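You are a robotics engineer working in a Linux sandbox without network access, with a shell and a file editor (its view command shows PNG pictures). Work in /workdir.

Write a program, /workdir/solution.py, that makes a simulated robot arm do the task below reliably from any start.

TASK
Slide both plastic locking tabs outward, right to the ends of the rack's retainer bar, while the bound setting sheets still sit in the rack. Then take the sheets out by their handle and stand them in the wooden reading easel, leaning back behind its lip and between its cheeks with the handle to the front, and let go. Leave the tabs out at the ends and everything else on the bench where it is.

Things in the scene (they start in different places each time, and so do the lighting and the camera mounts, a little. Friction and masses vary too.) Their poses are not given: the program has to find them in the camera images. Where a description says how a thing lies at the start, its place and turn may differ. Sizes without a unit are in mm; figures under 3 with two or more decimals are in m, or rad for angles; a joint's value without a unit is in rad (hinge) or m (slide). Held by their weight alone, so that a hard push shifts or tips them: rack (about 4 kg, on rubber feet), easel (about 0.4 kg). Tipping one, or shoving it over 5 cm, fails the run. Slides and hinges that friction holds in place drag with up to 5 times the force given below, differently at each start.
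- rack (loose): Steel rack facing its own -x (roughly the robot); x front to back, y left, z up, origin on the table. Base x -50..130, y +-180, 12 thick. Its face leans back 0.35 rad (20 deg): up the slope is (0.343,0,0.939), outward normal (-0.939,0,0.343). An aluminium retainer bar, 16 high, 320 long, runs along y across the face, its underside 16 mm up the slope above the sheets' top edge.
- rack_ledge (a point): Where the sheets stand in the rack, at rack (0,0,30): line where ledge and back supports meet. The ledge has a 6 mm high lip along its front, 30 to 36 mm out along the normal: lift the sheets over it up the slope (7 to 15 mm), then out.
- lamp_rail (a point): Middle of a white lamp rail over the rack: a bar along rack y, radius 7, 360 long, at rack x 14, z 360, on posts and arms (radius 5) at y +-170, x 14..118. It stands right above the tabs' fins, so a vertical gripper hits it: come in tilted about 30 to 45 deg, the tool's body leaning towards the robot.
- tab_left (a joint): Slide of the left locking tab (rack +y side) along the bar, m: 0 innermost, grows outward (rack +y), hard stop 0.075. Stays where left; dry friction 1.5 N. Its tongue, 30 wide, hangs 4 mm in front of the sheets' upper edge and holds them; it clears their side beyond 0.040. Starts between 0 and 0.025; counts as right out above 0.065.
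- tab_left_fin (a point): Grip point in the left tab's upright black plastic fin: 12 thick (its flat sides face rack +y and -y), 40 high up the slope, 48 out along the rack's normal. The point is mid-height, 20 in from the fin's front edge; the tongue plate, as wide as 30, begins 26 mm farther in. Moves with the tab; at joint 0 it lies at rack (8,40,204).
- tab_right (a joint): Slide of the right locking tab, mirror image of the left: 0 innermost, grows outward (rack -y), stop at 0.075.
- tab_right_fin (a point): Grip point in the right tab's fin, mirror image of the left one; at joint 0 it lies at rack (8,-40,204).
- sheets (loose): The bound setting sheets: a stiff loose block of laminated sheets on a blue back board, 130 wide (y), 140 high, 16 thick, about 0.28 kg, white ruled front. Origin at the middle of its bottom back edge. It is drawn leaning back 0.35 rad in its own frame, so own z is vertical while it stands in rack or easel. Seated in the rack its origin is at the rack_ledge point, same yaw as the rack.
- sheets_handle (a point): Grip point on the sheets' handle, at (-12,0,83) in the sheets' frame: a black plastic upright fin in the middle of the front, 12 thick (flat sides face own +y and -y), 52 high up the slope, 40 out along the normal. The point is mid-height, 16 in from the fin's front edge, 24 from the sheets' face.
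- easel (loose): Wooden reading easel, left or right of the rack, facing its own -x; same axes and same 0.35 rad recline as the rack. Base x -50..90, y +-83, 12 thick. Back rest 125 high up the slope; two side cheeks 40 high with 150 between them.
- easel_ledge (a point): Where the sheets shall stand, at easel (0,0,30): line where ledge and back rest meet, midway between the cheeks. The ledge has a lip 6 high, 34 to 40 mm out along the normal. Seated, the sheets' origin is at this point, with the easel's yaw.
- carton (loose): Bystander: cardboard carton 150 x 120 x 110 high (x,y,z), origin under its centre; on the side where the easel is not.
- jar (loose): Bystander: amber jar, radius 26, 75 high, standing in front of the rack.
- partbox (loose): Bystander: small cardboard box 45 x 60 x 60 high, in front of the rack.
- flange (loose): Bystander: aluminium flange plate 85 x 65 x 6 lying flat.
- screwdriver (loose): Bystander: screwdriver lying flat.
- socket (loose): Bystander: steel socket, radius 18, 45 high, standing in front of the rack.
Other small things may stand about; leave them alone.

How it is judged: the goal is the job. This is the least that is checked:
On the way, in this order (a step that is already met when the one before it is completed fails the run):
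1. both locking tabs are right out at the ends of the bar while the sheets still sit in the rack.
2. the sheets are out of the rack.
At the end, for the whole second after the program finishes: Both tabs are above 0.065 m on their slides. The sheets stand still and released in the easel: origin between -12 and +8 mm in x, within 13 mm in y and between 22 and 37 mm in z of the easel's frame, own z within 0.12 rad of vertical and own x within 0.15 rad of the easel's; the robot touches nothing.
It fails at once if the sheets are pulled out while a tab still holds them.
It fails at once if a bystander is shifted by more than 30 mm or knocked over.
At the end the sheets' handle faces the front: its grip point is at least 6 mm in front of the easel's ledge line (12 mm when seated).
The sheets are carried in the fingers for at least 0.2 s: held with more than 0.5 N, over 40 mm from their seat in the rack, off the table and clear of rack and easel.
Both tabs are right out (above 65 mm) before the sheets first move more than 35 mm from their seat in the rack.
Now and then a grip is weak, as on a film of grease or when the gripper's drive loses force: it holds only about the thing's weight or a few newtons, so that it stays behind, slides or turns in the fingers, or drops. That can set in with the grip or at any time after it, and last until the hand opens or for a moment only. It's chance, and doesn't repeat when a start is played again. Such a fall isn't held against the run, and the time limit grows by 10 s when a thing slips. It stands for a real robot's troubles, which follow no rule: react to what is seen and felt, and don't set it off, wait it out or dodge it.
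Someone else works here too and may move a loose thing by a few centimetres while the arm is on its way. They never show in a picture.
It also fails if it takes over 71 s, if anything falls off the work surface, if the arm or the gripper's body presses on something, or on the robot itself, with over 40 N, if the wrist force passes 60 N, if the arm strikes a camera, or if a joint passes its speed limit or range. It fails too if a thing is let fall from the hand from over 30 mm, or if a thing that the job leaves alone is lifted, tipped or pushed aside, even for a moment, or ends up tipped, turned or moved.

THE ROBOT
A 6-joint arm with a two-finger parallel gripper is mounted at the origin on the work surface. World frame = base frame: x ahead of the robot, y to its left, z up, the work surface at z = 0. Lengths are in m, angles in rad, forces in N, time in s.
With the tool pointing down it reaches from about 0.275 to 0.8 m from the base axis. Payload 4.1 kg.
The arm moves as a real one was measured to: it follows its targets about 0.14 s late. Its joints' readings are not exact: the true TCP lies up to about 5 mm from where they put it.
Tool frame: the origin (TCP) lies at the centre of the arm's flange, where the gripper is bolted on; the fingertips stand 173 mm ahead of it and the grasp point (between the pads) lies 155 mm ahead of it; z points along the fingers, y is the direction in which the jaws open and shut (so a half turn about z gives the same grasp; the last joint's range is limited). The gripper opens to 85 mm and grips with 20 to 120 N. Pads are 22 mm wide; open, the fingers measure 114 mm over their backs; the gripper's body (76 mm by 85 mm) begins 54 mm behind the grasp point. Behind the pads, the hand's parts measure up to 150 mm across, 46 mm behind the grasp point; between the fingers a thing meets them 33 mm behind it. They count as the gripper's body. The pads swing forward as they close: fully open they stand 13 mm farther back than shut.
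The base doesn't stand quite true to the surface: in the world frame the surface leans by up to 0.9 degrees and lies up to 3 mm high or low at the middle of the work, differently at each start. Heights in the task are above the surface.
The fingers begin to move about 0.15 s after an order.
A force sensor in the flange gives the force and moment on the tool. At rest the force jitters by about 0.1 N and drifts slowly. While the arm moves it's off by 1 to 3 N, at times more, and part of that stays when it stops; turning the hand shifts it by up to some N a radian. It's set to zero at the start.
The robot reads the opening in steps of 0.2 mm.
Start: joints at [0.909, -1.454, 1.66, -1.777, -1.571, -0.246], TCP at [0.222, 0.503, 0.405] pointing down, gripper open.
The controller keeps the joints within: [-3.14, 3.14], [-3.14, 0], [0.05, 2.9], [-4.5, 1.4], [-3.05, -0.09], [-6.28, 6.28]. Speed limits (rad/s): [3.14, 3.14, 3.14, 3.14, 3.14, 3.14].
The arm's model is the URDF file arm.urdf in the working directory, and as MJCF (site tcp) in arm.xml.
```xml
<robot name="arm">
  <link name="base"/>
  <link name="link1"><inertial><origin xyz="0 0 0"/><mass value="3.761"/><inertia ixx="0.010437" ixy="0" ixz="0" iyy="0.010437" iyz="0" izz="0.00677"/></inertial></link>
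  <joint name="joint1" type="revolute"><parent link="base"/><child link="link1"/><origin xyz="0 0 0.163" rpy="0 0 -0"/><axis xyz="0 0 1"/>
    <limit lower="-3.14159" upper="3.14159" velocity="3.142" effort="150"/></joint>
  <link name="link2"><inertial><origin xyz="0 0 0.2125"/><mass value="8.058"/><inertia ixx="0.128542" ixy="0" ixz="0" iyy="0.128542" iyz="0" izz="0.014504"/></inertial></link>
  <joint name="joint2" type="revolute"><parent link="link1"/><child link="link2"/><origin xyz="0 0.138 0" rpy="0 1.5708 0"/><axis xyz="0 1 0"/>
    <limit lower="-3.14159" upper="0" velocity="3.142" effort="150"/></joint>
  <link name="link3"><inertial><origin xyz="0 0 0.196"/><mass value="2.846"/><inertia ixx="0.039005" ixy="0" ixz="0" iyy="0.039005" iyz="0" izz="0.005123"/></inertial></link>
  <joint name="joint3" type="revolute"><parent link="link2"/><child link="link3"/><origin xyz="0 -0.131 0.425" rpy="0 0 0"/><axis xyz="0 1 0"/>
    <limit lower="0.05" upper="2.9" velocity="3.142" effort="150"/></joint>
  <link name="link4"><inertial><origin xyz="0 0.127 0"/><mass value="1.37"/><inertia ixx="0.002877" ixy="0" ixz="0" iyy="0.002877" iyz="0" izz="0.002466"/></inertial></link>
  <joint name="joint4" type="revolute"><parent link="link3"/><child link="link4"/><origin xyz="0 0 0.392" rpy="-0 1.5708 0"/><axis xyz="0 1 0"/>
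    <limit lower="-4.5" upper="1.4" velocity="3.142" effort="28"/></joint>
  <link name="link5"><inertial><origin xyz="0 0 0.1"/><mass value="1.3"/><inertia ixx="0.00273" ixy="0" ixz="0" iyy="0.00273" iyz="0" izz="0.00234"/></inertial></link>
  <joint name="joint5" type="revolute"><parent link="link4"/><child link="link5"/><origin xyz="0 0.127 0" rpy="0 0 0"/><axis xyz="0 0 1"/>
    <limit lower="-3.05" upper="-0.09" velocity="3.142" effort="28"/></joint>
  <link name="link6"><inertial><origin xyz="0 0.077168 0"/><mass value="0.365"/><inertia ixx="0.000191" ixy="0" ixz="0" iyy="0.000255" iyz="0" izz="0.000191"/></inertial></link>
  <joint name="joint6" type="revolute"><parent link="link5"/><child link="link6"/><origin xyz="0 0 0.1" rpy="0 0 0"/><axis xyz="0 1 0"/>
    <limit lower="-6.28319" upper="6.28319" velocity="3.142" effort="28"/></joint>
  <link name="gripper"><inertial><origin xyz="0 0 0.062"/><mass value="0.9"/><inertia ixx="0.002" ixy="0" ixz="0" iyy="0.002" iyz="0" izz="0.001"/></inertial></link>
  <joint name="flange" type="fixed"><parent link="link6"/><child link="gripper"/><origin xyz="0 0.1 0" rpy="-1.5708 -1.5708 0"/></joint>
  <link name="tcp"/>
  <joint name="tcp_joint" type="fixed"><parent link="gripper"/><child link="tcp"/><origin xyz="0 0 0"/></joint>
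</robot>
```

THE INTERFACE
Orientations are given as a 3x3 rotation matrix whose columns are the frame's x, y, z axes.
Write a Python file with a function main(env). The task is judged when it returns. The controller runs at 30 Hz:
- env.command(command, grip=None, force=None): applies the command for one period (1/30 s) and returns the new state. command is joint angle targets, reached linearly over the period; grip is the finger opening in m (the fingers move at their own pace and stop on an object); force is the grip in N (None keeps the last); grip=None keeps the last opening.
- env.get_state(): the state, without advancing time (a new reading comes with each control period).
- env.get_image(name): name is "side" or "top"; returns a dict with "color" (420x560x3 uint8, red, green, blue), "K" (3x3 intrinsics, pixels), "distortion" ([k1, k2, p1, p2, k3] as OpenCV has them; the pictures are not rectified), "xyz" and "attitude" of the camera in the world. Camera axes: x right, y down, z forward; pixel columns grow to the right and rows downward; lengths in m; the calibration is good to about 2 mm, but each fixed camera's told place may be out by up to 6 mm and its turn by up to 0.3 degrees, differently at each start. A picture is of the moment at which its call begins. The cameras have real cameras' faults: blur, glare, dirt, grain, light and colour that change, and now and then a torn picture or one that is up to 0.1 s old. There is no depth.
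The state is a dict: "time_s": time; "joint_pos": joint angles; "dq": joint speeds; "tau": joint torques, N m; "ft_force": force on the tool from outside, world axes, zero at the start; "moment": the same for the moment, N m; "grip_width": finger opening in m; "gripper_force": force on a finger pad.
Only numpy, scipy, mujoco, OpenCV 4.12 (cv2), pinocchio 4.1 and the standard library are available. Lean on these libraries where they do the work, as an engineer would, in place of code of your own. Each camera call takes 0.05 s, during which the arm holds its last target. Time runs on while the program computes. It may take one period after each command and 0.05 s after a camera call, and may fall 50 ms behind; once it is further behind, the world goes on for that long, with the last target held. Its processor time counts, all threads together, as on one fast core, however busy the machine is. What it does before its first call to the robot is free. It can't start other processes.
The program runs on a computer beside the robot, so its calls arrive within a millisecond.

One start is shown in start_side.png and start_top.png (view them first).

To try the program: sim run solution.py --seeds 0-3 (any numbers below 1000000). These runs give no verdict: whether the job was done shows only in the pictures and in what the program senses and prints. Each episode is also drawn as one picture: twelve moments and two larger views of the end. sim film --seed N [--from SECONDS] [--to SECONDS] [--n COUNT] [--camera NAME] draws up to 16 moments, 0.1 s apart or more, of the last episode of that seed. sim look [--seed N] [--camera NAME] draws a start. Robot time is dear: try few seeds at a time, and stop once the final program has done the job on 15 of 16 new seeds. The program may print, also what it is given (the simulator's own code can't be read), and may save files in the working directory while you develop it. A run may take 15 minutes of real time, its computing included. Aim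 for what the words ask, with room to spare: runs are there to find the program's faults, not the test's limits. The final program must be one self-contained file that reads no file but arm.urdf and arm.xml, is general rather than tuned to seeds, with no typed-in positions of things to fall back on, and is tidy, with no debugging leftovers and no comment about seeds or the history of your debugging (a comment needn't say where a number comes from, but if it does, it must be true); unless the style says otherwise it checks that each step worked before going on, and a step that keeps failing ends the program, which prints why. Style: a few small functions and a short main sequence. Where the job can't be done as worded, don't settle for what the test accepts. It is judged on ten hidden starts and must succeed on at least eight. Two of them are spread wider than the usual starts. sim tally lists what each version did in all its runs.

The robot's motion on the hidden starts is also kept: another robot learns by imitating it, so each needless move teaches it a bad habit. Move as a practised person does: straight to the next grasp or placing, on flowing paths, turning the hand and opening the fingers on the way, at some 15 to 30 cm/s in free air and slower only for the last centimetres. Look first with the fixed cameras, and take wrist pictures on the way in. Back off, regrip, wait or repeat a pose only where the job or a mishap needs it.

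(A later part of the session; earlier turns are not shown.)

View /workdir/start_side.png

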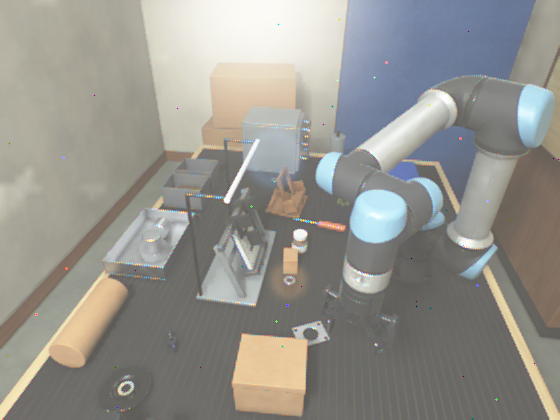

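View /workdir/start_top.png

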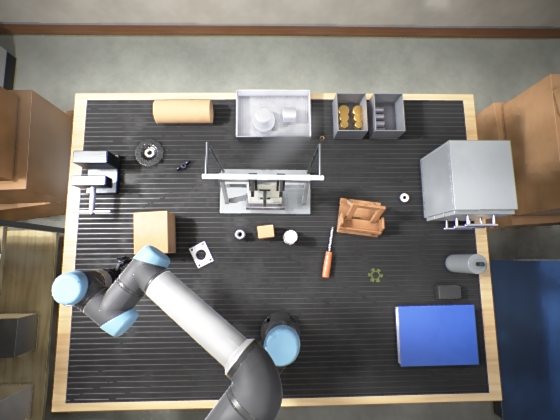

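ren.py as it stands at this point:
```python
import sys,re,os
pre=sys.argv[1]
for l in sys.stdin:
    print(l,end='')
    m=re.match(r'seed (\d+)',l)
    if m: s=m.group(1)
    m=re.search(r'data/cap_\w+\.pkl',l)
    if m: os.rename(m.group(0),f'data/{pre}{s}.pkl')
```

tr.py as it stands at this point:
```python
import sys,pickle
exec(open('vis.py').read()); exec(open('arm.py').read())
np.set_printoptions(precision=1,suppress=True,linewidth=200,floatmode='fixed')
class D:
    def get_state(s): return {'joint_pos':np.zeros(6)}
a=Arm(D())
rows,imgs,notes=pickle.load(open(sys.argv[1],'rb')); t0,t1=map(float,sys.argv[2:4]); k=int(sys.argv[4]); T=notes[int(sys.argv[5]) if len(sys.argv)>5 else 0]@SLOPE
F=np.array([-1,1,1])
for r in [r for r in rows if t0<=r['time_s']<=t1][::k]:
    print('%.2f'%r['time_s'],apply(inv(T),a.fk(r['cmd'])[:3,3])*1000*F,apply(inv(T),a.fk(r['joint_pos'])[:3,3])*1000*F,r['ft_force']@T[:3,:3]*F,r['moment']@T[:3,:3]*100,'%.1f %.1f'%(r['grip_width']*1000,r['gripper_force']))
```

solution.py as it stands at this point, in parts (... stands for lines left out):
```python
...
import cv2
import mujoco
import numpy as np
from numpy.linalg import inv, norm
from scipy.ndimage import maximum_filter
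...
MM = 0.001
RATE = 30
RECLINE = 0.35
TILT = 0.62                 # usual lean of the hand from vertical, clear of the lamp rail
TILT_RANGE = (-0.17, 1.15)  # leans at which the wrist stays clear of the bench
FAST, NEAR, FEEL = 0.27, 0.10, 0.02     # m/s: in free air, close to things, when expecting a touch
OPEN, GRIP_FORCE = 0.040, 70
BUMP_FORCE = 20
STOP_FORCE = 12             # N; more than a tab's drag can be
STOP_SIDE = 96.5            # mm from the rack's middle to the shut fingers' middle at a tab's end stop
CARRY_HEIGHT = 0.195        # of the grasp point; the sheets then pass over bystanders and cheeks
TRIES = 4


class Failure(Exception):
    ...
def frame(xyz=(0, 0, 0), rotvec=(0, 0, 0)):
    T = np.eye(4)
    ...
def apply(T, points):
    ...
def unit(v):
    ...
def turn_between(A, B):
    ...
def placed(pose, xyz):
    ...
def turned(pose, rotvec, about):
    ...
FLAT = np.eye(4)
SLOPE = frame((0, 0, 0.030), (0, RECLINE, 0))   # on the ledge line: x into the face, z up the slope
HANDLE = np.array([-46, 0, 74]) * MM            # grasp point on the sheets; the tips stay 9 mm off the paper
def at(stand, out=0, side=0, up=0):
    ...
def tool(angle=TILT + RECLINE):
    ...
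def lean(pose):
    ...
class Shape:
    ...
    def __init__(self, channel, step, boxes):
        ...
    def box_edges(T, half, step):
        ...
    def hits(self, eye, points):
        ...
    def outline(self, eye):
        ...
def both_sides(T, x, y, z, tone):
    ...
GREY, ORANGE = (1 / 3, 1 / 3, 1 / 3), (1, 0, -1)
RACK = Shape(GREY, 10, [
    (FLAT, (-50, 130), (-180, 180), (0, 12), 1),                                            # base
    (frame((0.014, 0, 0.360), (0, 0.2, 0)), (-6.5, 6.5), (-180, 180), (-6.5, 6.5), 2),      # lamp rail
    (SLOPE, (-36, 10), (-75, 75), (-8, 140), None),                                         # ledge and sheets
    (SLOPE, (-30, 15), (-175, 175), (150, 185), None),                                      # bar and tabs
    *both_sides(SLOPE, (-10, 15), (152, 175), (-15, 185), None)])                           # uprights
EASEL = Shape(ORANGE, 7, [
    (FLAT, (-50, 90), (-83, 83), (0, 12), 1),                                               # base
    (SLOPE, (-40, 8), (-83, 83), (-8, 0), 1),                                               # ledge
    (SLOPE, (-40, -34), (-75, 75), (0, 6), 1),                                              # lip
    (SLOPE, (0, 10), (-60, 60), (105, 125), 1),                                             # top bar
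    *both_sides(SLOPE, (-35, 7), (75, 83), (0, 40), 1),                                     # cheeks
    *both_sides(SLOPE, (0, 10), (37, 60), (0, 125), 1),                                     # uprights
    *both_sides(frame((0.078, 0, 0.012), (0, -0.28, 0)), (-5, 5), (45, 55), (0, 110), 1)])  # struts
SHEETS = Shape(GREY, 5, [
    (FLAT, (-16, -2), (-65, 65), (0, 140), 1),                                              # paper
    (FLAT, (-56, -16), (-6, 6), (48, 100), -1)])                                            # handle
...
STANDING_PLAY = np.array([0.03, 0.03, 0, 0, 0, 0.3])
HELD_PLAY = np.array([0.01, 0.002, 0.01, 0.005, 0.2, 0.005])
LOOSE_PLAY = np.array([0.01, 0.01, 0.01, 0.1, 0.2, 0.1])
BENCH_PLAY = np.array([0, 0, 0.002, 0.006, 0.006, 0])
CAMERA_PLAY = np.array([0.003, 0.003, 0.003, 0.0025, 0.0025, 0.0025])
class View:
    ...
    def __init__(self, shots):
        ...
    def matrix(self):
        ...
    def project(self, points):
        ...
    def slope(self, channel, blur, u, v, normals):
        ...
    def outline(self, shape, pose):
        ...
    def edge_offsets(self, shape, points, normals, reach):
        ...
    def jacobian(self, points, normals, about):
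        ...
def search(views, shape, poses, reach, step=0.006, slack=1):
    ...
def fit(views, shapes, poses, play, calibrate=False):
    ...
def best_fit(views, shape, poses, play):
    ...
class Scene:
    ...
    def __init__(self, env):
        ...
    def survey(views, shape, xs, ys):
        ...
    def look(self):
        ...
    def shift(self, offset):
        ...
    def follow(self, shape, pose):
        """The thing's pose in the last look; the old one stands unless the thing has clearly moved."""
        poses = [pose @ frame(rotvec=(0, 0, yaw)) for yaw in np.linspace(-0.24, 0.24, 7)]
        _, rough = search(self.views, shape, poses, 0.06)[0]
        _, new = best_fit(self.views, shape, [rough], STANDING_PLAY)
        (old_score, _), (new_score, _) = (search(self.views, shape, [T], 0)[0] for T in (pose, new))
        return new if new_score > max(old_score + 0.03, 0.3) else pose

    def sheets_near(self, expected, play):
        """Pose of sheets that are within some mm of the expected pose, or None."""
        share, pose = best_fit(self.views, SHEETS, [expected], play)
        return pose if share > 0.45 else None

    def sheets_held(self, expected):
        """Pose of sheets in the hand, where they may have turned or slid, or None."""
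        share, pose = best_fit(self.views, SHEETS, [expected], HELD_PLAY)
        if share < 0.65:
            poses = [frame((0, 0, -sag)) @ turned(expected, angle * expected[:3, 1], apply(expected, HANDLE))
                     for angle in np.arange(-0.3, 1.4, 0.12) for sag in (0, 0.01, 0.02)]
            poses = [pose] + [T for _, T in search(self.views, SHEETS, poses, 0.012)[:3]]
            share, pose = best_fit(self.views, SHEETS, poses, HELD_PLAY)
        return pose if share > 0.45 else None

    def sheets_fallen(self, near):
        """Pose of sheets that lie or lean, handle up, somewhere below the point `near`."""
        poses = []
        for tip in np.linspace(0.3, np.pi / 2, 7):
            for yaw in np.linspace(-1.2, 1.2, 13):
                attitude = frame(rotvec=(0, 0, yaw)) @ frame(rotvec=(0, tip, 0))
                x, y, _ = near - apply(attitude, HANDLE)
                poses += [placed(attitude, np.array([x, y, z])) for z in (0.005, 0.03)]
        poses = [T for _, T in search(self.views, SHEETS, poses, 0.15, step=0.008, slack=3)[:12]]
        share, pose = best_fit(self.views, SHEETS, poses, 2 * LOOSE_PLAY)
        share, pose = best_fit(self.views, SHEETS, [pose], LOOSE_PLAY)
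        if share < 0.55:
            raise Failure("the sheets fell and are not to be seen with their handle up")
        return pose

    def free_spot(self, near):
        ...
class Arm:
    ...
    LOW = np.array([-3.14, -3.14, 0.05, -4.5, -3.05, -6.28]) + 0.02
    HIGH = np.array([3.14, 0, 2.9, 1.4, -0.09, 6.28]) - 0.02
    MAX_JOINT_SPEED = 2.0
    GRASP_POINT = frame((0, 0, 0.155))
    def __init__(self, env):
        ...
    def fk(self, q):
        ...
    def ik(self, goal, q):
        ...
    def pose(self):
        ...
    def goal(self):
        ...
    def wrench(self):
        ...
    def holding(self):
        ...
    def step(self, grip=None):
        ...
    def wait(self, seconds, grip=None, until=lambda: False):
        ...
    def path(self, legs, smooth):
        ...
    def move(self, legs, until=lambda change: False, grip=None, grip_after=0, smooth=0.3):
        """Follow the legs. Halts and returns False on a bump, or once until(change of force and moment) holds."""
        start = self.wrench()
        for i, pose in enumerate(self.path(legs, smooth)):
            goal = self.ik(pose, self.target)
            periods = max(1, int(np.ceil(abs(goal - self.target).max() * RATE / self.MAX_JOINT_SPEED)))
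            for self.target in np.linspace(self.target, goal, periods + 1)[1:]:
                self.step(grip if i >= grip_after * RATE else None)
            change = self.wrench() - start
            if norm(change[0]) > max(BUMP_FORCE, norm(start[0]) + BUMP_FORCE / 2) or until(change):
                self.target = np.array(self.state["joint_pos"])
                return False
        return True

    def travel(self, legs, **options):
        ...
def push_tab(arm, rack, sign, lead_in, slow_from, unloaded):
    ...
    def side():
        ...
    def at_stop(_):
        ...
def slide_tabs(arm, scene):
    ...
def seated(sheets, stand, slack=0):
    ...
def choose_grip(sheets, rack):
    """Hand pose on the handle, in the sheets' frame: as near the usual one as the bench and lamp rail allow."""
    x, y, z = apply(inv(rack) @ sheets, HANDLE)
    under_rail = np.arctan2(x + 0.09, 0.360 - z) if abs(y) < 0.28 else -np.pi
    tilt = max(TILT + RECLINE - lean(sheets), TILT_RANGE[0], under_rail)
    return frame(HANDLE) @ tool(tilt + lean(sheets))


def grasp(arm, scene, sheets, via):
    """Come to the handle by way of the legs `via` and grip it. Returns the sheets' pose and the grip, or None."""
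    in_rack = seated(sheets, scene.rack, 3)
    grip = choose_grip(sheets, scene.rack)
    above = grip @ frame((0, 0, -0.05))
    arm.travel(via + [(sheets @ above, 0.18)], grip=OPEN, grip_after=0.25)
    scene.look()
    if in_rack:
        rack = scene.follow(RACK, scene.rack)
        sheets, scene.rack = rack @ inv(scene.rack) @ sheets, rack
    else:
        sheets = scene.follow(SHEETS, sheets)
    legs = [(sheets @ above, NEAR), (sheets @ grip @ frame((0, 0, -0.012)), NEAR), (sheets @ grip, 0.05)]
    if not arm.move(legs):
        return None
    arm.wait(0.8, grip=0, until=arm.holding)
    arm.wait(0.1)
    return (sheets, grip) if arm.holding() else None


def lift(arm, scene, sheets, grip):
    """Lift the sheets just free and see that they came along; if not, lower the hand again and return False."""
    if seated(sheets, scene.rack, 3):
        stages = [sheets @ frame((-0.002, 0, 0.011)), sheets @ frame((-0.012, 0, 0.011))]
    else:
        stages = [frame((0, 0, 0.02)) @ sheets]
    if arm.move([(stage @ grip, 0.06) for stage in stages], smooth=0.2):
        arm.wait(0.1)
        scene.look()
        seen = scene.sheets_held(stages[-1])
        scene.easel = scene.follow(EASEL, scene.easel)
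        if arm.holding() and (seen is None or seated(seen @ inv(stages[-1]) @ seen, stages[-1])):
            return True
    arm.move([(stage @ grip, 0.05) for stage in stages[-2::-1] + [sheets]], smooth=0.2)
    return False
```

```bash
cd /workdir; python - <<'E'
s=open('solution.py').read()
s=s[:s.index('def grasp(arm')]
s=s.replace('''        start = self.wrench()
        for i, pose in enumerate(self.path(legs, smooth)):
''','''        start = self.wrench()
        for i, pose in enumerate(self.path(legs, smooth)):
            heading = unit(pose[:3, 3] - self.goal()[:3, 3]) if i else np.zeros(3)
''').replace('''            change = self.wrench() - start
            if norm(change[0]) > max(BUMP_FORCE, norm(start[0]) + BUMP_FORCE / 2) or until(change):
''','''            if self.wrench()[0] @ heading < -BUMP_FORCE or until(self.wrench() - start):
''').replace('BUMP_FORCE = 20\n','BUMP_FORCE = 22             # N against the motion\n')
s+='''def grasp(arm, scene, sheets, via):
    """Come to the handle by way of the legs `via` and grip it. Returns the sheets' pose and the grip, or None."""
    grip = choose_grip(sheets, scene.rack)
    above = grip @ frame((0, 0, -0.06))
    arm.travel(via + [(sheets @ above, 0.18)], grip=OPEN, grip_after=0.25)
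    scene.look()
    if seated(sheets, scene.rack, 3):
        rack = scene.follow(RACK, scene.rack)
        sheets, scene.rack = rack @ inv(scene.rack) @ sheets, rack
    else:
        sheets = scene.follow(SHEETS, sheets)
    if not arm.move([(sheets @ above, NEAR), (sheets @ grip @ frame((0, 0, -0.012)), NEAR), (sheets @ grip, 0.05)]):
        return None
    arm.wait(0.8, grip=0, until=arm.holding)
    arm.wait(0.1)
    return (sheets, grip) if arm.holding() else None


def lift(arm, scene, sheets, grip):
    """Lift the sheets just free and see that they came along; if not, lower the hand again and return False."""
    raised = frame((0, 0, 0.012)) @ sheets
    free = raised @ frame((-0.008, 0, 0))
    if arm.move([(raised @ grip, 0.06), (free @ grip, 0.06)], smooth=0.2):
        arm.wait(0.1)
        scene.look()
        seen = scene.sheets_held(free)
        scene.easel = scene.follow(EASEL, scene.easel)
        if arm.holding() and (seen is None or not slipped(seen, free)):
            return True
    print("The sheets did not come along with the hand.")
    arm.move([(raised @ grip, 0.05), (sheets @ grip, FEEL)], smooth=0.2)
    return False


def slipped(seen, expected):
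    return norm(seen[:3, 3] - expected[:3, 3]) > 0.008 or norm(turn_between(seen, expected)) > 0.1


def before_rack(scene, hand):
    """The hand pose brought to carrying height, and forward of the rack's fins if it is not already."""
    x, y, _ = apply(inv(scene.rack), hand[:3, 3])
    return placed(hand, apply(scene.rack, np.array([min(x, -0.09), y, CARRY_HEIGHT])))


def way_out(arm, scene):
    """Legs that bring held sheets out over a lip and up to carrying height."""
    hand = arm.goal()
    return [(frame(-0.03 * at(scene.rack)[:3, 0]) @ hand, 0.13), (before_rack(scene, hand), 0.2)]


def too_flat(grip):
    """Whether the hand would lean too far when standing the sheets up with this grip."""
    return np.arctan2(grip[0, 2], -grip[2, 2]) % (2 * np.pi) - RECLINE > TILT_RANGE[1]


def lay_down(arm, scene, grip):
    """Lay the sheets on their back on a bare patch, from where they can be gripped afresh. Returns their pose."""
    flat = scene.rack @ frame(rotvec=(0, np.pi / 2, 0))
    flat = placed(flat, scene.free_spot(arm.pose()[:3, 3]) - flat[:3, 2] * HANDLE[2])
    hand = flat @ grip
    legs = way_out(arm, scene) + [(before_rack(scene, hand), FAST), (frame((0, 0, 0.03)) @ hand, 0.15)]
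    if arm.move(legs, until=lambda _: not arm.holding()):
        arm.move([(frame((0, 0, -0.008)) @ hand, FEEL)], until=lambda change: change[0, 2] > 6)
    return flat


def carry(arm, scene, grip):
    """Carry the sheets to the front of the easel, coming in from the side. Stops if they drop."""
    front = at(scene.easel, 50, 0, 60) @ grip
    side = np.clip(apply(inv(scene.easel), arm.pose()[:3, 3])[1], -0.14, 0.14)
    beside = before_rack(scene, frame(side * scene.easel[:3, 1]) @ front)
    arm.move(way_out(arm, scene) + [(beside, FAST), (front, 0.2)], until=lambda _: not arm.holding())


def lower_into_easel(arm, scene, grip):
    """Lower the sheets behind the lip until their weight leaves the hand. True if that was at the ledge."""
    def hand(out, up):
        # A little more upright than the back rest, so that their top does not push the light easel.
        return at(scene.easel, out, 0, up) @ frame(rotvec=(0, -0.03, 0)) @ grip

    legs = [(hand(50, 60), NEAR), (hand(8, 20), NEAR), (hand(4, 7), 0.06), (hand(4, -10), FEEL)]
    arm.move(legs, until=lambda change: change[1] @ scene.easel[:3, 1] < -0.33)
    return apply(inv(at(scene.easel)) @ arm.pose(), inv(grip)[:3, 3])[2] < 0.006


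def deliver(arm, scene, grip):
    """Bring the lifted sheets into the easel, or failing that to rest elsewhere. Returns where they should be."""
    if not too_flat(grip):
        carry(arm, scene, grip)
    for _ in range(TRIES):
        if not arm.holding() or too_flat(grip):
            break
        arm.wait(0.1)
        hand = arm.pose()
        scene.look()
        scene.easel = scene.follow(EASEL, scene.easel)
        expected, seen = hand @ inv(grip), scene.sheets_held(hand @ inv(grip))
        if seen is not None:
            grip = inv(seen) @ hand
        if seen is not None and slipped(seen, expected):
            print("The sheets have moved in the fingers.")
        elif lower_into_easel(arm, scene, grip):
            return at(scene.easel)
        if arm.holding() and not too_flat(grip):
            arm.move([(frame((0, 0, 0.015)) @ arm.goal(), NEAR), (at(scene.easel, 50, 0, 60) @ grip, NEAR)])
    if arm.holding():
        return lay_down(arm, scene, grip)
    print("The sheets dropped.")
    return arm.pose() @ inv(grip)


def let_go(arm, scene, expected):
    """Open, draw back and see where the sheets are. Returns their pose and legs leading back to them."""
    arm.wait(0.3, grip=OPEN)
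    where = arm.pose()[:3, 3]
    arm.travel([(arm.goal() @ frame((0, 0, -0.07)), 0.16)])
    scene.look()
    scene.easel = scene.follow(EASEL, scene.easel)
    sheets = scene.sheets_near(expected, LOOSE_PLAY)
    if sheets is not None and (seated(sheets, scene.easel) or seated(sheets, scene.rack, 3)):
        return sheets, []
    y = apply(inv(scene.rack), where)[1] / MM
    aside = at(scene.rack, 150, y - 230 if y > -100 else y + 230, 190) @ tool(RECLINE + 0.2)
    arm.travel([(frame((0, 0, 0.03)) @ before_rack(scene, arm.goal()), FAST), (aside, FAST)], smooth=0.5)
    scene.look()
    scene.rack, scene.easel = scene.follow(RACK, scene.rack), scene.follow(EASEL, scene.easel)
    sheets = scene.sheets_fallen(where)
    hand = sheets @ choose_grip(sheets, scene.rack) @ frame((0, 0, -0.08))
    return sheets, [(before_rack(scene, hand), FAST)]


def move_sheets(arm, scene):
    """Take the sheets from wherever they are to the easel, until they are seen to stand in it."""
    sheets, via = at(scene.rack), []
    for _ in range(TRIES):
        taken = grasp(arm, scene, sheets, via)
        if taken:
            sheets, grip = taken
            if lift(arm, scene, sheets, grip):
                sheets = deliver(arm, scene, grip)
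        sheets, via = let_go(arm, scene, sheets)
        if seated(sheets, scene.easel):
            return
    raise Failure(f"the sheets are not in the easel after {TRIES} grips")


def main(env):
    try:
        arm, scene = Arm(env), Scene(env)
        slide_tabs(arm, scene)
        move_sheets(arm, scene)
        print("Done: both tabs are out and the sheets stand in the easel.")
    except Failure as failure:
        print(f"Stopped: {failure}.")
'''
open('solution.py','w').write(s)
E
cat > devtail.py <<'E'

# ---- development logging
def six(T): return np.r_[T[:3,3]*1000,cv2.Rodrigues(T[:3,:3])[0].ravel()*57.3].round(1).tolist()
_main=main; G={}
def _wrap(owner,name,show):
    f=getattr(owner,name) if owner else globals()[name]
    def g(*a,**k):
        r=f(*a,**k); m=show(r,*a)
        if m is not None: print('  %.1f'%G['env'].get_state()['time_s'],name,m)
        return r
    setattr(owner,name,g) if owner else globals().__setitem__(name,g)
def _best(r,v,shape,*a): G['share']=round(float(r[0]),2)
_wrap(None,'best_fit',_best)
_wrap(None,'push_tab',lambda r,*a: r and round(r,1))
_wrap(Scene,'follow',lambda r,s,sh,p: None if norm(r[:3,3]-p[:3,3])<1e-4 else ({id(RACK):'rack',id(EASEL):'easel'}.get(id(sh),'sheets'),six(inv(p)@r),G['share']))
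_wrap(Scene,'sheets_held',lambda r,s,e: (None if r is None else six(inv(e)@r),G['share']))
_wrap(Scene,'sheets_near',lambda r,s,e,p: (None if r is None else six(inv(e)@r),G['share']))
_wrap(Scene,'sheets_fallen',lambda r,s,e: (six(inv(s.rack)@r),G['share']))
_wrap(Scene,'free_spot',lambda r,*a: r)
def _init(r,s,env):
    env.notes+=[s.rack,s.easel,*s.cameras]; return six(s.rack),six(s.easel)
_wrap(Scene,'__init__',_init)
_wrap(None,'lower_into_easel',lambda r,arm,s,g: (bool(r),six(inv(at(s.easel))@arm.pose()@inv(g))))
def main(env):
    env=G['env']=Log(env)
    try: _main(env)
    finally: env.save()
E
cat > go.sh <<'E'
cat solution.py logenv.py devtail.py $2 > dev.py; sim run dev.py --seeds $1 | python ren.py r | grep -v -e 'data/cap' -e printed: -e drawn | sed 's/(forces.*limit)//'
E
python - <<'E'
from solution import *
class D:
    def get_state(s): return {'joint_pos':np.array([0.909, -1.454, 1.66, -1.777, -1.571, -0.246])}
a=Arm(D()); print(a.pose().round(2), (at(np.eye(4))@tool()).round(2))
g=choose_grip(at(np.eye(4)),np.eye(4)); print(np.arctan2(g[0,2],-g[2,2]),too_flat(g),lean(at(np.eye(4))))
E
```

```text
[[ 0.4   0.91  0.    0.22]
 [ 0.91 -0.4   0.    0.5 ]
 [ 0.    0.   -1.    0.25]
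 [ 0.    0.    0.    1.  ]] [[ 0.81  0.    0.58  0.  ]
 [ 0.   -1.    0.    0.  ]
 [ 0.58  0.   -0.81  0.03]
 [ 0.    0.    0.    1.  ]]
0.9699999999999999 False 0.35
```

```bash
cd /workdir; bash go.sh 4-7
```

```text
seed 4: ran (22.19 s, 0.62 s of it while the program computed)
  peaks : {'wrist_N': 41.69, 'joint_speed': 0.23}
      0.7 __init__ ([603.7, 1.1, -0.2, -0.0, 0.3, -7.2], [518.8, 354.9, 0.2, -0.0, 0.3, -1.0])
      5.8 push_tab 100.2
      7.6 push_tab -92.3
      10.8 sheets_held ([-3.4, -0.4, -7.6, 0.0, 3.7, 0.0], 0.67)
    The sheets did not come along with the hand.
      12.9 sheets_near ([1.8, 0.6, -1.5, 0.2, -1.6, 0.9], 0.85)
      15.5 sheets_held ([-0.1, -0.4, -1.2, 0.0, 0.7, 0.0], 0.73)
      18.1 sheets_held ([1.4, -1.2, 1.1, 0.0, 1.2, -0.0], 0.67)
      19.8 lower_into_easel (True, [-4.0, -0.1, -2.7, -0.0, -1.7, -0.0])
      20.9 sheets_near ([0.5, -2.7, 0.2, -0.8, -0.4, 0.9], 0.65)
    Done: both tabs are out and the sheets stand in the easel.
seed 5: ran (17.54 s, 0.61 s of it while the program computed)
  peaks : {'wrist_N': 15.27, 'joint_speed': 0.28}
      0.6 __init__ ([531.5, -31.8, 0.2, 0.2, -0.0, -4.0], [420.3, -377.9, -1.1, 0.2, -0.0, -6.6])
      5.7 push_tab 101.1
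      7.5 push_tab -91.2
      10.7 sheets_held ([-2.7, 0.8, 2.0, 0.0, -1.7, -0.1], 0.53)
      13.3 sheets_held ([-1.2, 3.6, -3.5, -0.1, -0.3, 0.0], 0.74)
      15.1 lower_into_easel (True, [-4.1, 0.2, -5.1, 0.0, -1.7, 0.0])
      16.2 sheets_near ([4.9, -2.1, -2.4, -2.1, -2.0, 1.1], 0.6)
    Done: both tabs are out and the sheets stand in the easel.
seed 6: ran (17.34 s, 0.54 s of it while the program computed)
  peaks : {'wrist_N': 14.68, 'joint_speed': 0.43}
      0.7 __init__ ([528.2, -26.6, 1.2, 0.3, 0.4, -2.1], [405.9, -356.0, 0.5, 0.3, 0.4, 8.5])
      5.8 push_tab 101.8
      7.5 push_tab -90.4
      10.7 sheets_held ([2.4, 0.5, -3.7, -0.0, -1.3, 0.0], 0.73)
      13.3 sheets_held ([-0.4, 2.3, -2.6, -0.0, 0.1, 0.1], 0.8)
      14.8 lower_into_easel (True, [-4.0, 0.1, -1.2, 0.0, -1.7, 0.0])
      16.0 sheets_near ([0.1, -3.5, 0.8, -2.0, 0.0, -0.8], 0.81)
    Done: both tabs are out and the sheets stand in the easel.
seed 7: ran (16.78 s, 0.58 s of it while the program computed)
  peaks : {'wrist_N': 17.09, 'joint_speed': 0.37}
      0.7 __init__ ([483.8, 26.3, -0.3, 0.2, -0.2, -4.7], [416.6, 360.1, 0.6, 0.2, -0.2, -5.2])
      5.4 push_tab 100.4
      7.2 push_tab -91.8
      10.3 sheets_held ([2.3, -1.6, -3.7, 0.1, -0.6, 0.0], 0.74)
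      12.9 sheets_held ([0.7, 0.1, 0.2, 0.0, -0.1, -0.1], 0.81)
      14.3 lower_into_easel (True, [-4.1, -0.1, 1.9, -0.0, -1.7, -0.0])
      15.4 sheets_near ([-2.4, -0.5, 3.0, 0.3, 0.4, 0.3], 0.76)
    Done: both tabs are out and the sheets stand in the easel.
4 run
```

```bash
cd /workdir; python tr.py data/r4.pkl 8.5 12.2 2; echo; python tr.py data/r4.pkl 14.4 15.8 2; echo;python tr.py data/r6.pkl 9.4 11.4 2; ls pics
```

```text
8.52 [ 95.5   4.0 107.9] [ 93.6  -1.2 111.3] [ 0.8  6.4 -4.1] [ 22.0 104.5  20.4] 40.1 0.0
8.68 [ 95.2   4.0 107.7] [ 95.3   3.5 108.2] [-0.6  5.7 -2.7] [16.4 99.0 12.4] 40.1 0.0
8.75 [ 93.5   4.0 106.5] [ 95.3   3.8 108.0] [-0.4  5.7 -3.1] [15.7 98.9 10.5] 40.1 0.0
8.82 [ 89.7   4.0 103.9] [ 94.5   4.0 107.3] [-0.0  5.5 -2.8] [14.7 99.5 10.3] 40.1 0.0
8.88 [ 84.5   4.0 100.4] [ 92.3   4.0 106.0] [ 0.4  6.5 -1.7] [16.8 97.6 11.6] 40.1 0.0
8.95 [79.0  4.0 96.6] [ 88.6   4.0 103.4] [-0.2  6.8 -2.0] [17.0 98.4 11.0] 40.1 0.0
9.02 [73.5  4.0 92.8] [ 83.9   4.0 100.2] [-0.4  6.2 -2.7] [17.7 98.1 12.7] 40.1 0.0
9.08 [68.0  4.0 89.1] [78.8  4.0 96.6] [ 0.6  6.1 -1.4] [17.3 99.2 11.3] 40.1 0.0
9.15 [62.6  4.0 85.4] [73.4  4.0 92.9] [ 0.3  6.6 -1.4] [18.2 98.8 12.0] 40.1 0.0
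9.22 [57.8  4.0 82.1] [68.0  4.0 89.2] [-0.1  6.3 -1.7] [17.3 98.1 11.9] 40.1 0.0
9.28 [54.0  4.0 79.5] [62.9  4.0 85.6] [-1.1  5.7 -3.6] [ 15.9 101.5  10.6] 40.1 0.0
9.35 [51.0  4.0 77.4] [58.3  3.9 82.4] [ 0.5  6.3 -2.2] [17.5 99.7 11.9] 40.1 0.0
9.42 [48.5  4.0 75.7] [54.5  4.0 79.8] [ 0.3  6.9 -3.1] [17.7 99.6 11.7] 40.1 0.0
9.48 [46.8  4.0 74.5] [51.4  4.0 77.6] [-0.3  6.4 -2.1] [17.4 98.7 11.8] 40.1 0.0
9.55 [46.1  4.0 74.1] [49.0  4.0 76.0] [-0.4  6.4 -2.1] [17.7 98.4 12.2] 40.1 0.0
9.62 [46.0  4.0 74.0] [47.4  4.0 74.9] [-0.1  5.6 -2.6] [16.9 98.6 11.4] 40.1 0.0
9.68 [46.0  4.0 74.0] [46.6  4.0 74.4] [-0.4  6.3 -2.4] [17.3 97.5 12.4] 40.1 0.0
9.75 [46.0  4.0 74.0] [46.3  4.0 74.1] [-0.3  6.2 -2.6] [16.8 98.5 11.7] 40.1 0.0
9.82 [46.0  4.0 74.0] [46.1  4.0 74.0] [-0.6  5.8 -2.5] [17.1 97.6 12.2] 34.1 0.0
9.88 [46.0  4.0 74.0] [46.0  4.0 74.0] [-0.3  5.9 -2.6] [16.9 98.2 11.6] 24.2 0.0
9.95 [46.0  4.0 74.0] [46.0  4.0 74.0] [-0.6  5.6 -3.1] [17.2 97.7 11.6] 14.2 0.0
10.02 [46.0  4.0 74.0] [46.1  3.9 74.1] [ 6.8  5.1 -1.2] [-20.3 168.6  13.6] 11.0 68.2
10.08 [46.1  4.0 74.1] [46.1  3.9 74.1] [ 6.3  5.6 -1.5] [-20.1 163.6  13.3] 11.0 68.2
10.15 [46.6  4.0 75.5] [46.1  4.0 74.1] [ 3.7  5.4 -2.7] [-19.1 146.6  16.4] 11.0 68.1
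10.22 [47.8  4.0 78.7] [46.3  4.0 74.5] [-0.3  6.8 -4.9] [ 16.1 147.3  20.1] 11.0 68.0
10.28 [49.2  4.0 82.3] [47.0  4.0 76.0] [-1.0  5.8 -5.8] [ 16.6 147.6  10.6] 11.0 68.1
10.35 [51.6  4.0 84.7] [48.1  4.0 78.8] [-1.6  6.5 -6.4] [ 18.2 141.8  11.9] 11.0 68.1
10.42 [55.1  4.0 85.2] [49.7  4.0 81.6] [-0.9  6.6 -5.8] [ 17.8 134.9  12.0] 11.0 68.2
10.48 [57.6  4.0 85.3] [52.2  4.0 83.5] [-1.2  6.1 -4.8] [ 17.5 121.7  11.3] 11.0 64.3
10.55 [58.2  4.0 85.3] [54.9  4.0 84.3] [-0.9  6.4 -5.3] [ 18.9 140.7  12.5] 10.7 68.8
10.62 [58.2  4.0 85.3] [56.7  4.0 84.8] [-0.9  6.5 -5.5] [ 19.2 141.6  13.1] 10.7 68.8
10.84 [58.1  4.0 85.3] [58.2  4.0 84.9] [-1.3  5.9 -5.5] [ 18.1 141.9  12.1] 10.7 68.8
10.91 [56.9  4.0 85.3] [58.1  4.0 84.9] [-1.1  6.3 -5.6] [ 17.9 143.6  12.0] 10.7 68.8
10.97 [54.0  4.0 85.2] [57.6  4.1 84.9] [-1.1  6.6 -5.5] [ 18.7 144.5  12.6] 10.7 68.8
11.04 [51.2  4.0 85.0] [56.0  4.0 84.9] [-0.4  6.6 -5.3] [ 18.3 142.3  12.6] 10.7 68.8
11.11 [49.8  4.0 84.2] [53.8  4.0 84.8] [-0.7  6.1 -5.4] [ 17.9 140.4  11.4] 10.7 68.8
11.18 [49.3  4.0 82.9] [51.7  4.0 84.4] [ 4.6  5.2 -4.7] [  8.9 188.3   2.6] 10.7 69.5
11.24 [48.8  4.0 81.7] [50.6  3.9 83.7] [19.9  3.1 -2.8] [ -4.8 256.4 -18.8] 10.7 71.6
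11.31 [48.4  4.0 80.4] [49.8  3.9 82.9] [15.9  3.8 -2.4] [  2.1 219.8 -11.8] 10.7 71.6
11.38 [47.9  4.0 79.2] [49.1  3.9 82.0] [20.2  4.9  0.6] [ 12.1 176.7   1.3] 10.7 72.5
11.44 [47.5  4.0 77.9] [48.6  4.1 80.9] [19.1  6.2  0.5] [ 20.0 179.3  25.5] 10.7 72.7
11.51 [47.0  4.0 76.7] [48.1  4.1 79.6] [17.1  6.5 -0.6] [ 19.3 187.0  33.7] 10.7 72.7
11.57 [46.5  4.0 75.4] [47.7  4.1 78.3] [16.1  5.9 -1.8] [ 19.3 185.6  35.5] 10.7 72.8
11.64 [46.2  4.0 74.4] [47.2  4.2 77.1] [16.9  6.3 -1.0] [ 19.9 187.0  37.7] 10.7 73.3
11.71 [46.0  4.0 74.0] [46.8  4.2 75.9] [15.0  6.8 -0.5] [ 22.0 182.6  44.2] 10.7 73.3
11.78 [46.0  4.0 74.0] [46.6  4.2 75.2] [34.3  6.1  4.8] [ 14.8 326.4  37.2] 10.7 76.0
11.84 [46.0  4.0 74.0] [46.5  4.2 75.1] [40.1  5.6  7.7] [ 12.6 369.6  28.7] 10.7 77.0
11.91 [46.0  4.0 74.0] [46.5  4.2 75.0] [ 4.1  7.6 -1.0] [ 35.9 124.3  43.5] 12.2 3.2
11.97 [46.0  4.0 74.0] [46.2  4.1 74.3] [-1.0  6.6 -2.8] [18.7 99.3 12.3] 21.7 0.0
12.04 [46.0  4.0 74.0] [46.1  4.0 74.1] [-0.5  6.3 -3.0] [17.8 98.7 12.6] 31.6 0.0
12.11 [46.5  4.0 74.4] [46.0  4.0 74.1] [-0.4  6.4 -2.7] [18.2 97.7 12.7] 39.6 0.0
12.18 [49.2  4.0 76.2] [46.3  4.0 74.1] [-0.5  6.8 -2.8] [18.5 97.6 13.0] 40.1 0.0

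14.41 [46.2  3.6 71.2] [46.8  3.6 71.5] [-0.3  6.4 -2.8] [ 15.0 104.5  11.7] 40.1 0.0
14.47 [46.2  3.6 71.2] [46.4  3.5 71.3] [ 0.1  6.1 -2.5] [ 15.6 103.2  11.6] 40.1 0.0
14.54 [46.2  3.6 71.2] [46.3  3.6 71.2] [ 0.3  6.5 -3.0] [ 15.2 102.9  12.3] 34.1 0.0
14.61 [46.2  3.6 71.2] [46.2  3.6 71.2] [-0.0  6.4 -2.5] [ 15.0 102.8  11.8] 24.2 0.0
14.68 [46.2  3.6 71.2] [46.2  3.6 71.2] [ 0.2  6.7 -2.8] [ 15.1 103.0  11.7] 14.2 0.0
14.74 [46.2  3.6 71.2] [46.3  3.5 71.4] [ 7.5  6.1 -0.3] [-21.6 151.9 -16.2] 11.0 68.1
14.81 [46.2  3.6 71.3] [46.3  3.5 71.5] [ 6.7  6.3 -0.3] [-20.1 146.8 -15.3] 11.0 68.1
14.88 [46.7  3.6 72.7] [46.3  3.5 71.5] [ 4.7  5.8 -1.5] [-23.4 139.3 -21.5] 11.0 68.1
14.94 [47.9  3.6 75.9] [46.5  3.5 71.8] [-1.1  5.7 -5.3] [  9.3 132.9   9.5] 11.0 68.1
15.01 [49.4  3.6 79.6] [47.2  3.6 73.2] [-1.1  5.7 -5.9] [ 14.1 153.3  10.1] 11.0 68.1
15.07 [51.7  3.5 81.9] [48.3  3.6 76.0] [-1.1  5.7 -6.3] [ 13.4 147.1  10.1] 11.0 68.1
15.14 [55.3  3.5 82.3] [49.9  3.5 78.8] [-2.4  6.5 -6.3] [ 13.9 139.3  11.2] 11.0 68.1
15.21 [57.8  3.4 82.3] [52.4  3.5 80.6] [-2.1  6.2 -5.3] [ 13.7 143.3  11.5] 11.0 68.1
15.28 [58.4  3.4 82.2] [55.1  3.5 81.4] [-1.3  5.2 -5.1] [ 14.4 147.5  11.1] 11.0 68.1
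15.34 [58.4  3.4 82.2] [56.9  3.5 81.8] [-1.6  5.9 -4.9] [ 13.7 147.2  11.0] 11.0 68.1
15.56 [58.4  3.4 82.2] [58.3  3.5 81.9] [-1.4  5.9 -5.3] [ 14.0 146.1  11.0] 11.0 68.1
15.62 [59.8  3.4 82.2] [58.4  3.4 81.9] [-1.2  6.3 -5.5] [ 14.6 144.8  11.0] 11.0 68.1
15.69 [64.1  3.4 82.2] [59.1  3.4 81.8] [-0.9  6.1 -5.0] [ 13.9 142.3  10.3] 11.0 68.1
15.76 [71.4  3.4 82.2] [61.3  3.4 81.8] [-2.6  6.4 -5.1] [ 14.2 138.0  11.5] 11.0 68.1

9.42 [47.5  5.7 75.0] [52.9  5.7 78.7] [-3.1 -5.7  4.9] [-36.6  80.2  -1.4] 40.1 0.0
9.48 [46.3  5.7 74.2] [50.1  5.7 76.7] [-2.3 -5.1  4.8] [-35.7  81.0  -2.2] 40.1 0.0
9.55 [46.0  5.7 74.0] [48.1  5.7 75.4] [-1.8 -5.1  5.5] [-36.5  79.3  -1.3] 40.1 0.0
9.62 [46.0  5.7 74.0] [46.9  5.7 74.6] [-2.2 -5.4  5.7] [-35.2  80.6  -1.4] 40.1 0.0
9.68 [46.0  5.7 74.0] [46.4  5.7 74.2] [-1.8 -5.2  5.5] [-35.0  81.0  -1.7] 40.1 0.0
9.75 [46.0  5.7 74.0] [46.2  5.7 74.1] [-1.8 -5.7  5.0] [-35.6  80.7  -1.4] 38.6 0.0
9.82 [46.0  5.7 74.0] [46.1  5.7 74.0] [-1.8 -5.3  4.9] [-34.8  80.3  -1.5] 29.1 0.0
9.88 [46.0  5.7 74.0] [46.0  5.7 74.0] [-2.0 -5.7  5.3] [-34.8  80.6  -1.6] 19.2 0.0
9.95 [46.0  5.7 74.0] [46.0  5.7 74.1] [ 8.9 -5.5  7.6] [-69.2 195.5  11.3] 11.0 68.2
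10.02 [46.0  5.7 74.0] [46.1  5.7 74.1] [ 5.5 -5.2  7.4] [-63.0 153.3  15.8] 11.0 68.1
10.08 [46.2  5.7 74.5] [46.1  5.7 74.1] [ 5.2 -5.3  7.0] [-64.1 149.2  14.5] 11.0 68.1
10.15 [47.1  5.7 76.9] [46.2  5.7 74.2] [-0.8 -5.4  4.5] [-56.1 116.8   6.5] 11.0 68.1
10.22 [48.5  5.8 80.6] [46.6  5.8 75.1] [-3.2 -5.5  2.7] [-35.3 133.5  -0.0] 11.0 68.1
10.28 [50.2  5.8 83.8] [47.5  5.8 77.3] [-3.1 -5.6  2.2] [-32.8 130.0  -1.2] 11.0 68.1
10.35 [53.3  5.8 85.1] [48.8  5.7 80.3] [-2.9 -5.0  1.6] [-33.2 123.9  -1.4] 11.0 68.1
10.42 [56.6  5.8 85.2] [50.9  5.8 82.7] [-2.5 -5.6  2.2] [-33.9 120.8  -1.6] 11.0 68.1
10.48 [58.1  5.8 85.2] [53.7  5.8 84.0] [-3.4 -4.3  2.7] [-32.5 124.2   1.6] 11.0 68.1
10.55 [58.2  5.8 85.2] [56.0  5.8 84.6] [-3.2 -5.1  2.7] [-33.5 127.4   0.2] 11.0 68.1
10.62 [58.2  5.8 85.2] [57.3  5.8 84.8] [-3.1 -5.5  2.8] [-33.4 129.2   0.0] 11.0 68.1
10.78 [58.7  5.8 85.2] [58.2  5.8 84.9] [-2.7 -5.4  2.6] [-33.9 128.4  -1.7] 11.0 68.1
10.85 [61.3  5.8 85.2] [58.5  5.8 84.8] [-3.2 -5.5  2.8] [-34.3 125.2  -1.1] 11.0 68.1
10.92 [67.3  5.8 85.2] [59.8  5.8 84.8] [-3.5 -5.4  2.6] [-34.9 123.5  -1.3] 11.0 68.1
10.98 [75.6  5.8 85.3] [63.2  5.8 84.8] [-3.6 -5.4  2.0] [-34.5 118.6   0.5] 11.0 68.1
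11.05 [84.6  5.8 86.7] [69.1  5.8 84.8] [-3.2 -5.4  2.3] [-34.0 122.3   0.7] 11.0 68.1
11.12 [94.3  5.8 90.7] [76.7  5.8 85.5] [-3.9 -5.4  2.9] [-35.8 127.7   0.3] 11.0 68.1
11.18 [104.7   5.8  97.5] [85.4  5.7 87.6] [-5.6 -6.1  1.6] [-34.4 131.7   1.4] 11.0 68.1
11.25 [115.5   5.8 105.3] [94.9  5.7 92.0] [-4.1 -5.7  1.3] [-33.2 131.5   2.0] 11.0 68.1
11.32 [126.1   5.5 113.0] [105.0   5.6  98.4] [-3.1 -5.3  1.5] [-31.1 131.0   1.2] 11.0 68.1
11.38 [136.1   2.3 118.9] [115.4   5.4 105.5] [-3.1 -4.3  1.6] [-28.8 126.7   5.2] 11.0 68.1
film_22_3.png
film_22_4.png
film_26_4.png
film_26_5.png
film_26_6.png
film_26_7.png
look_1.png
```

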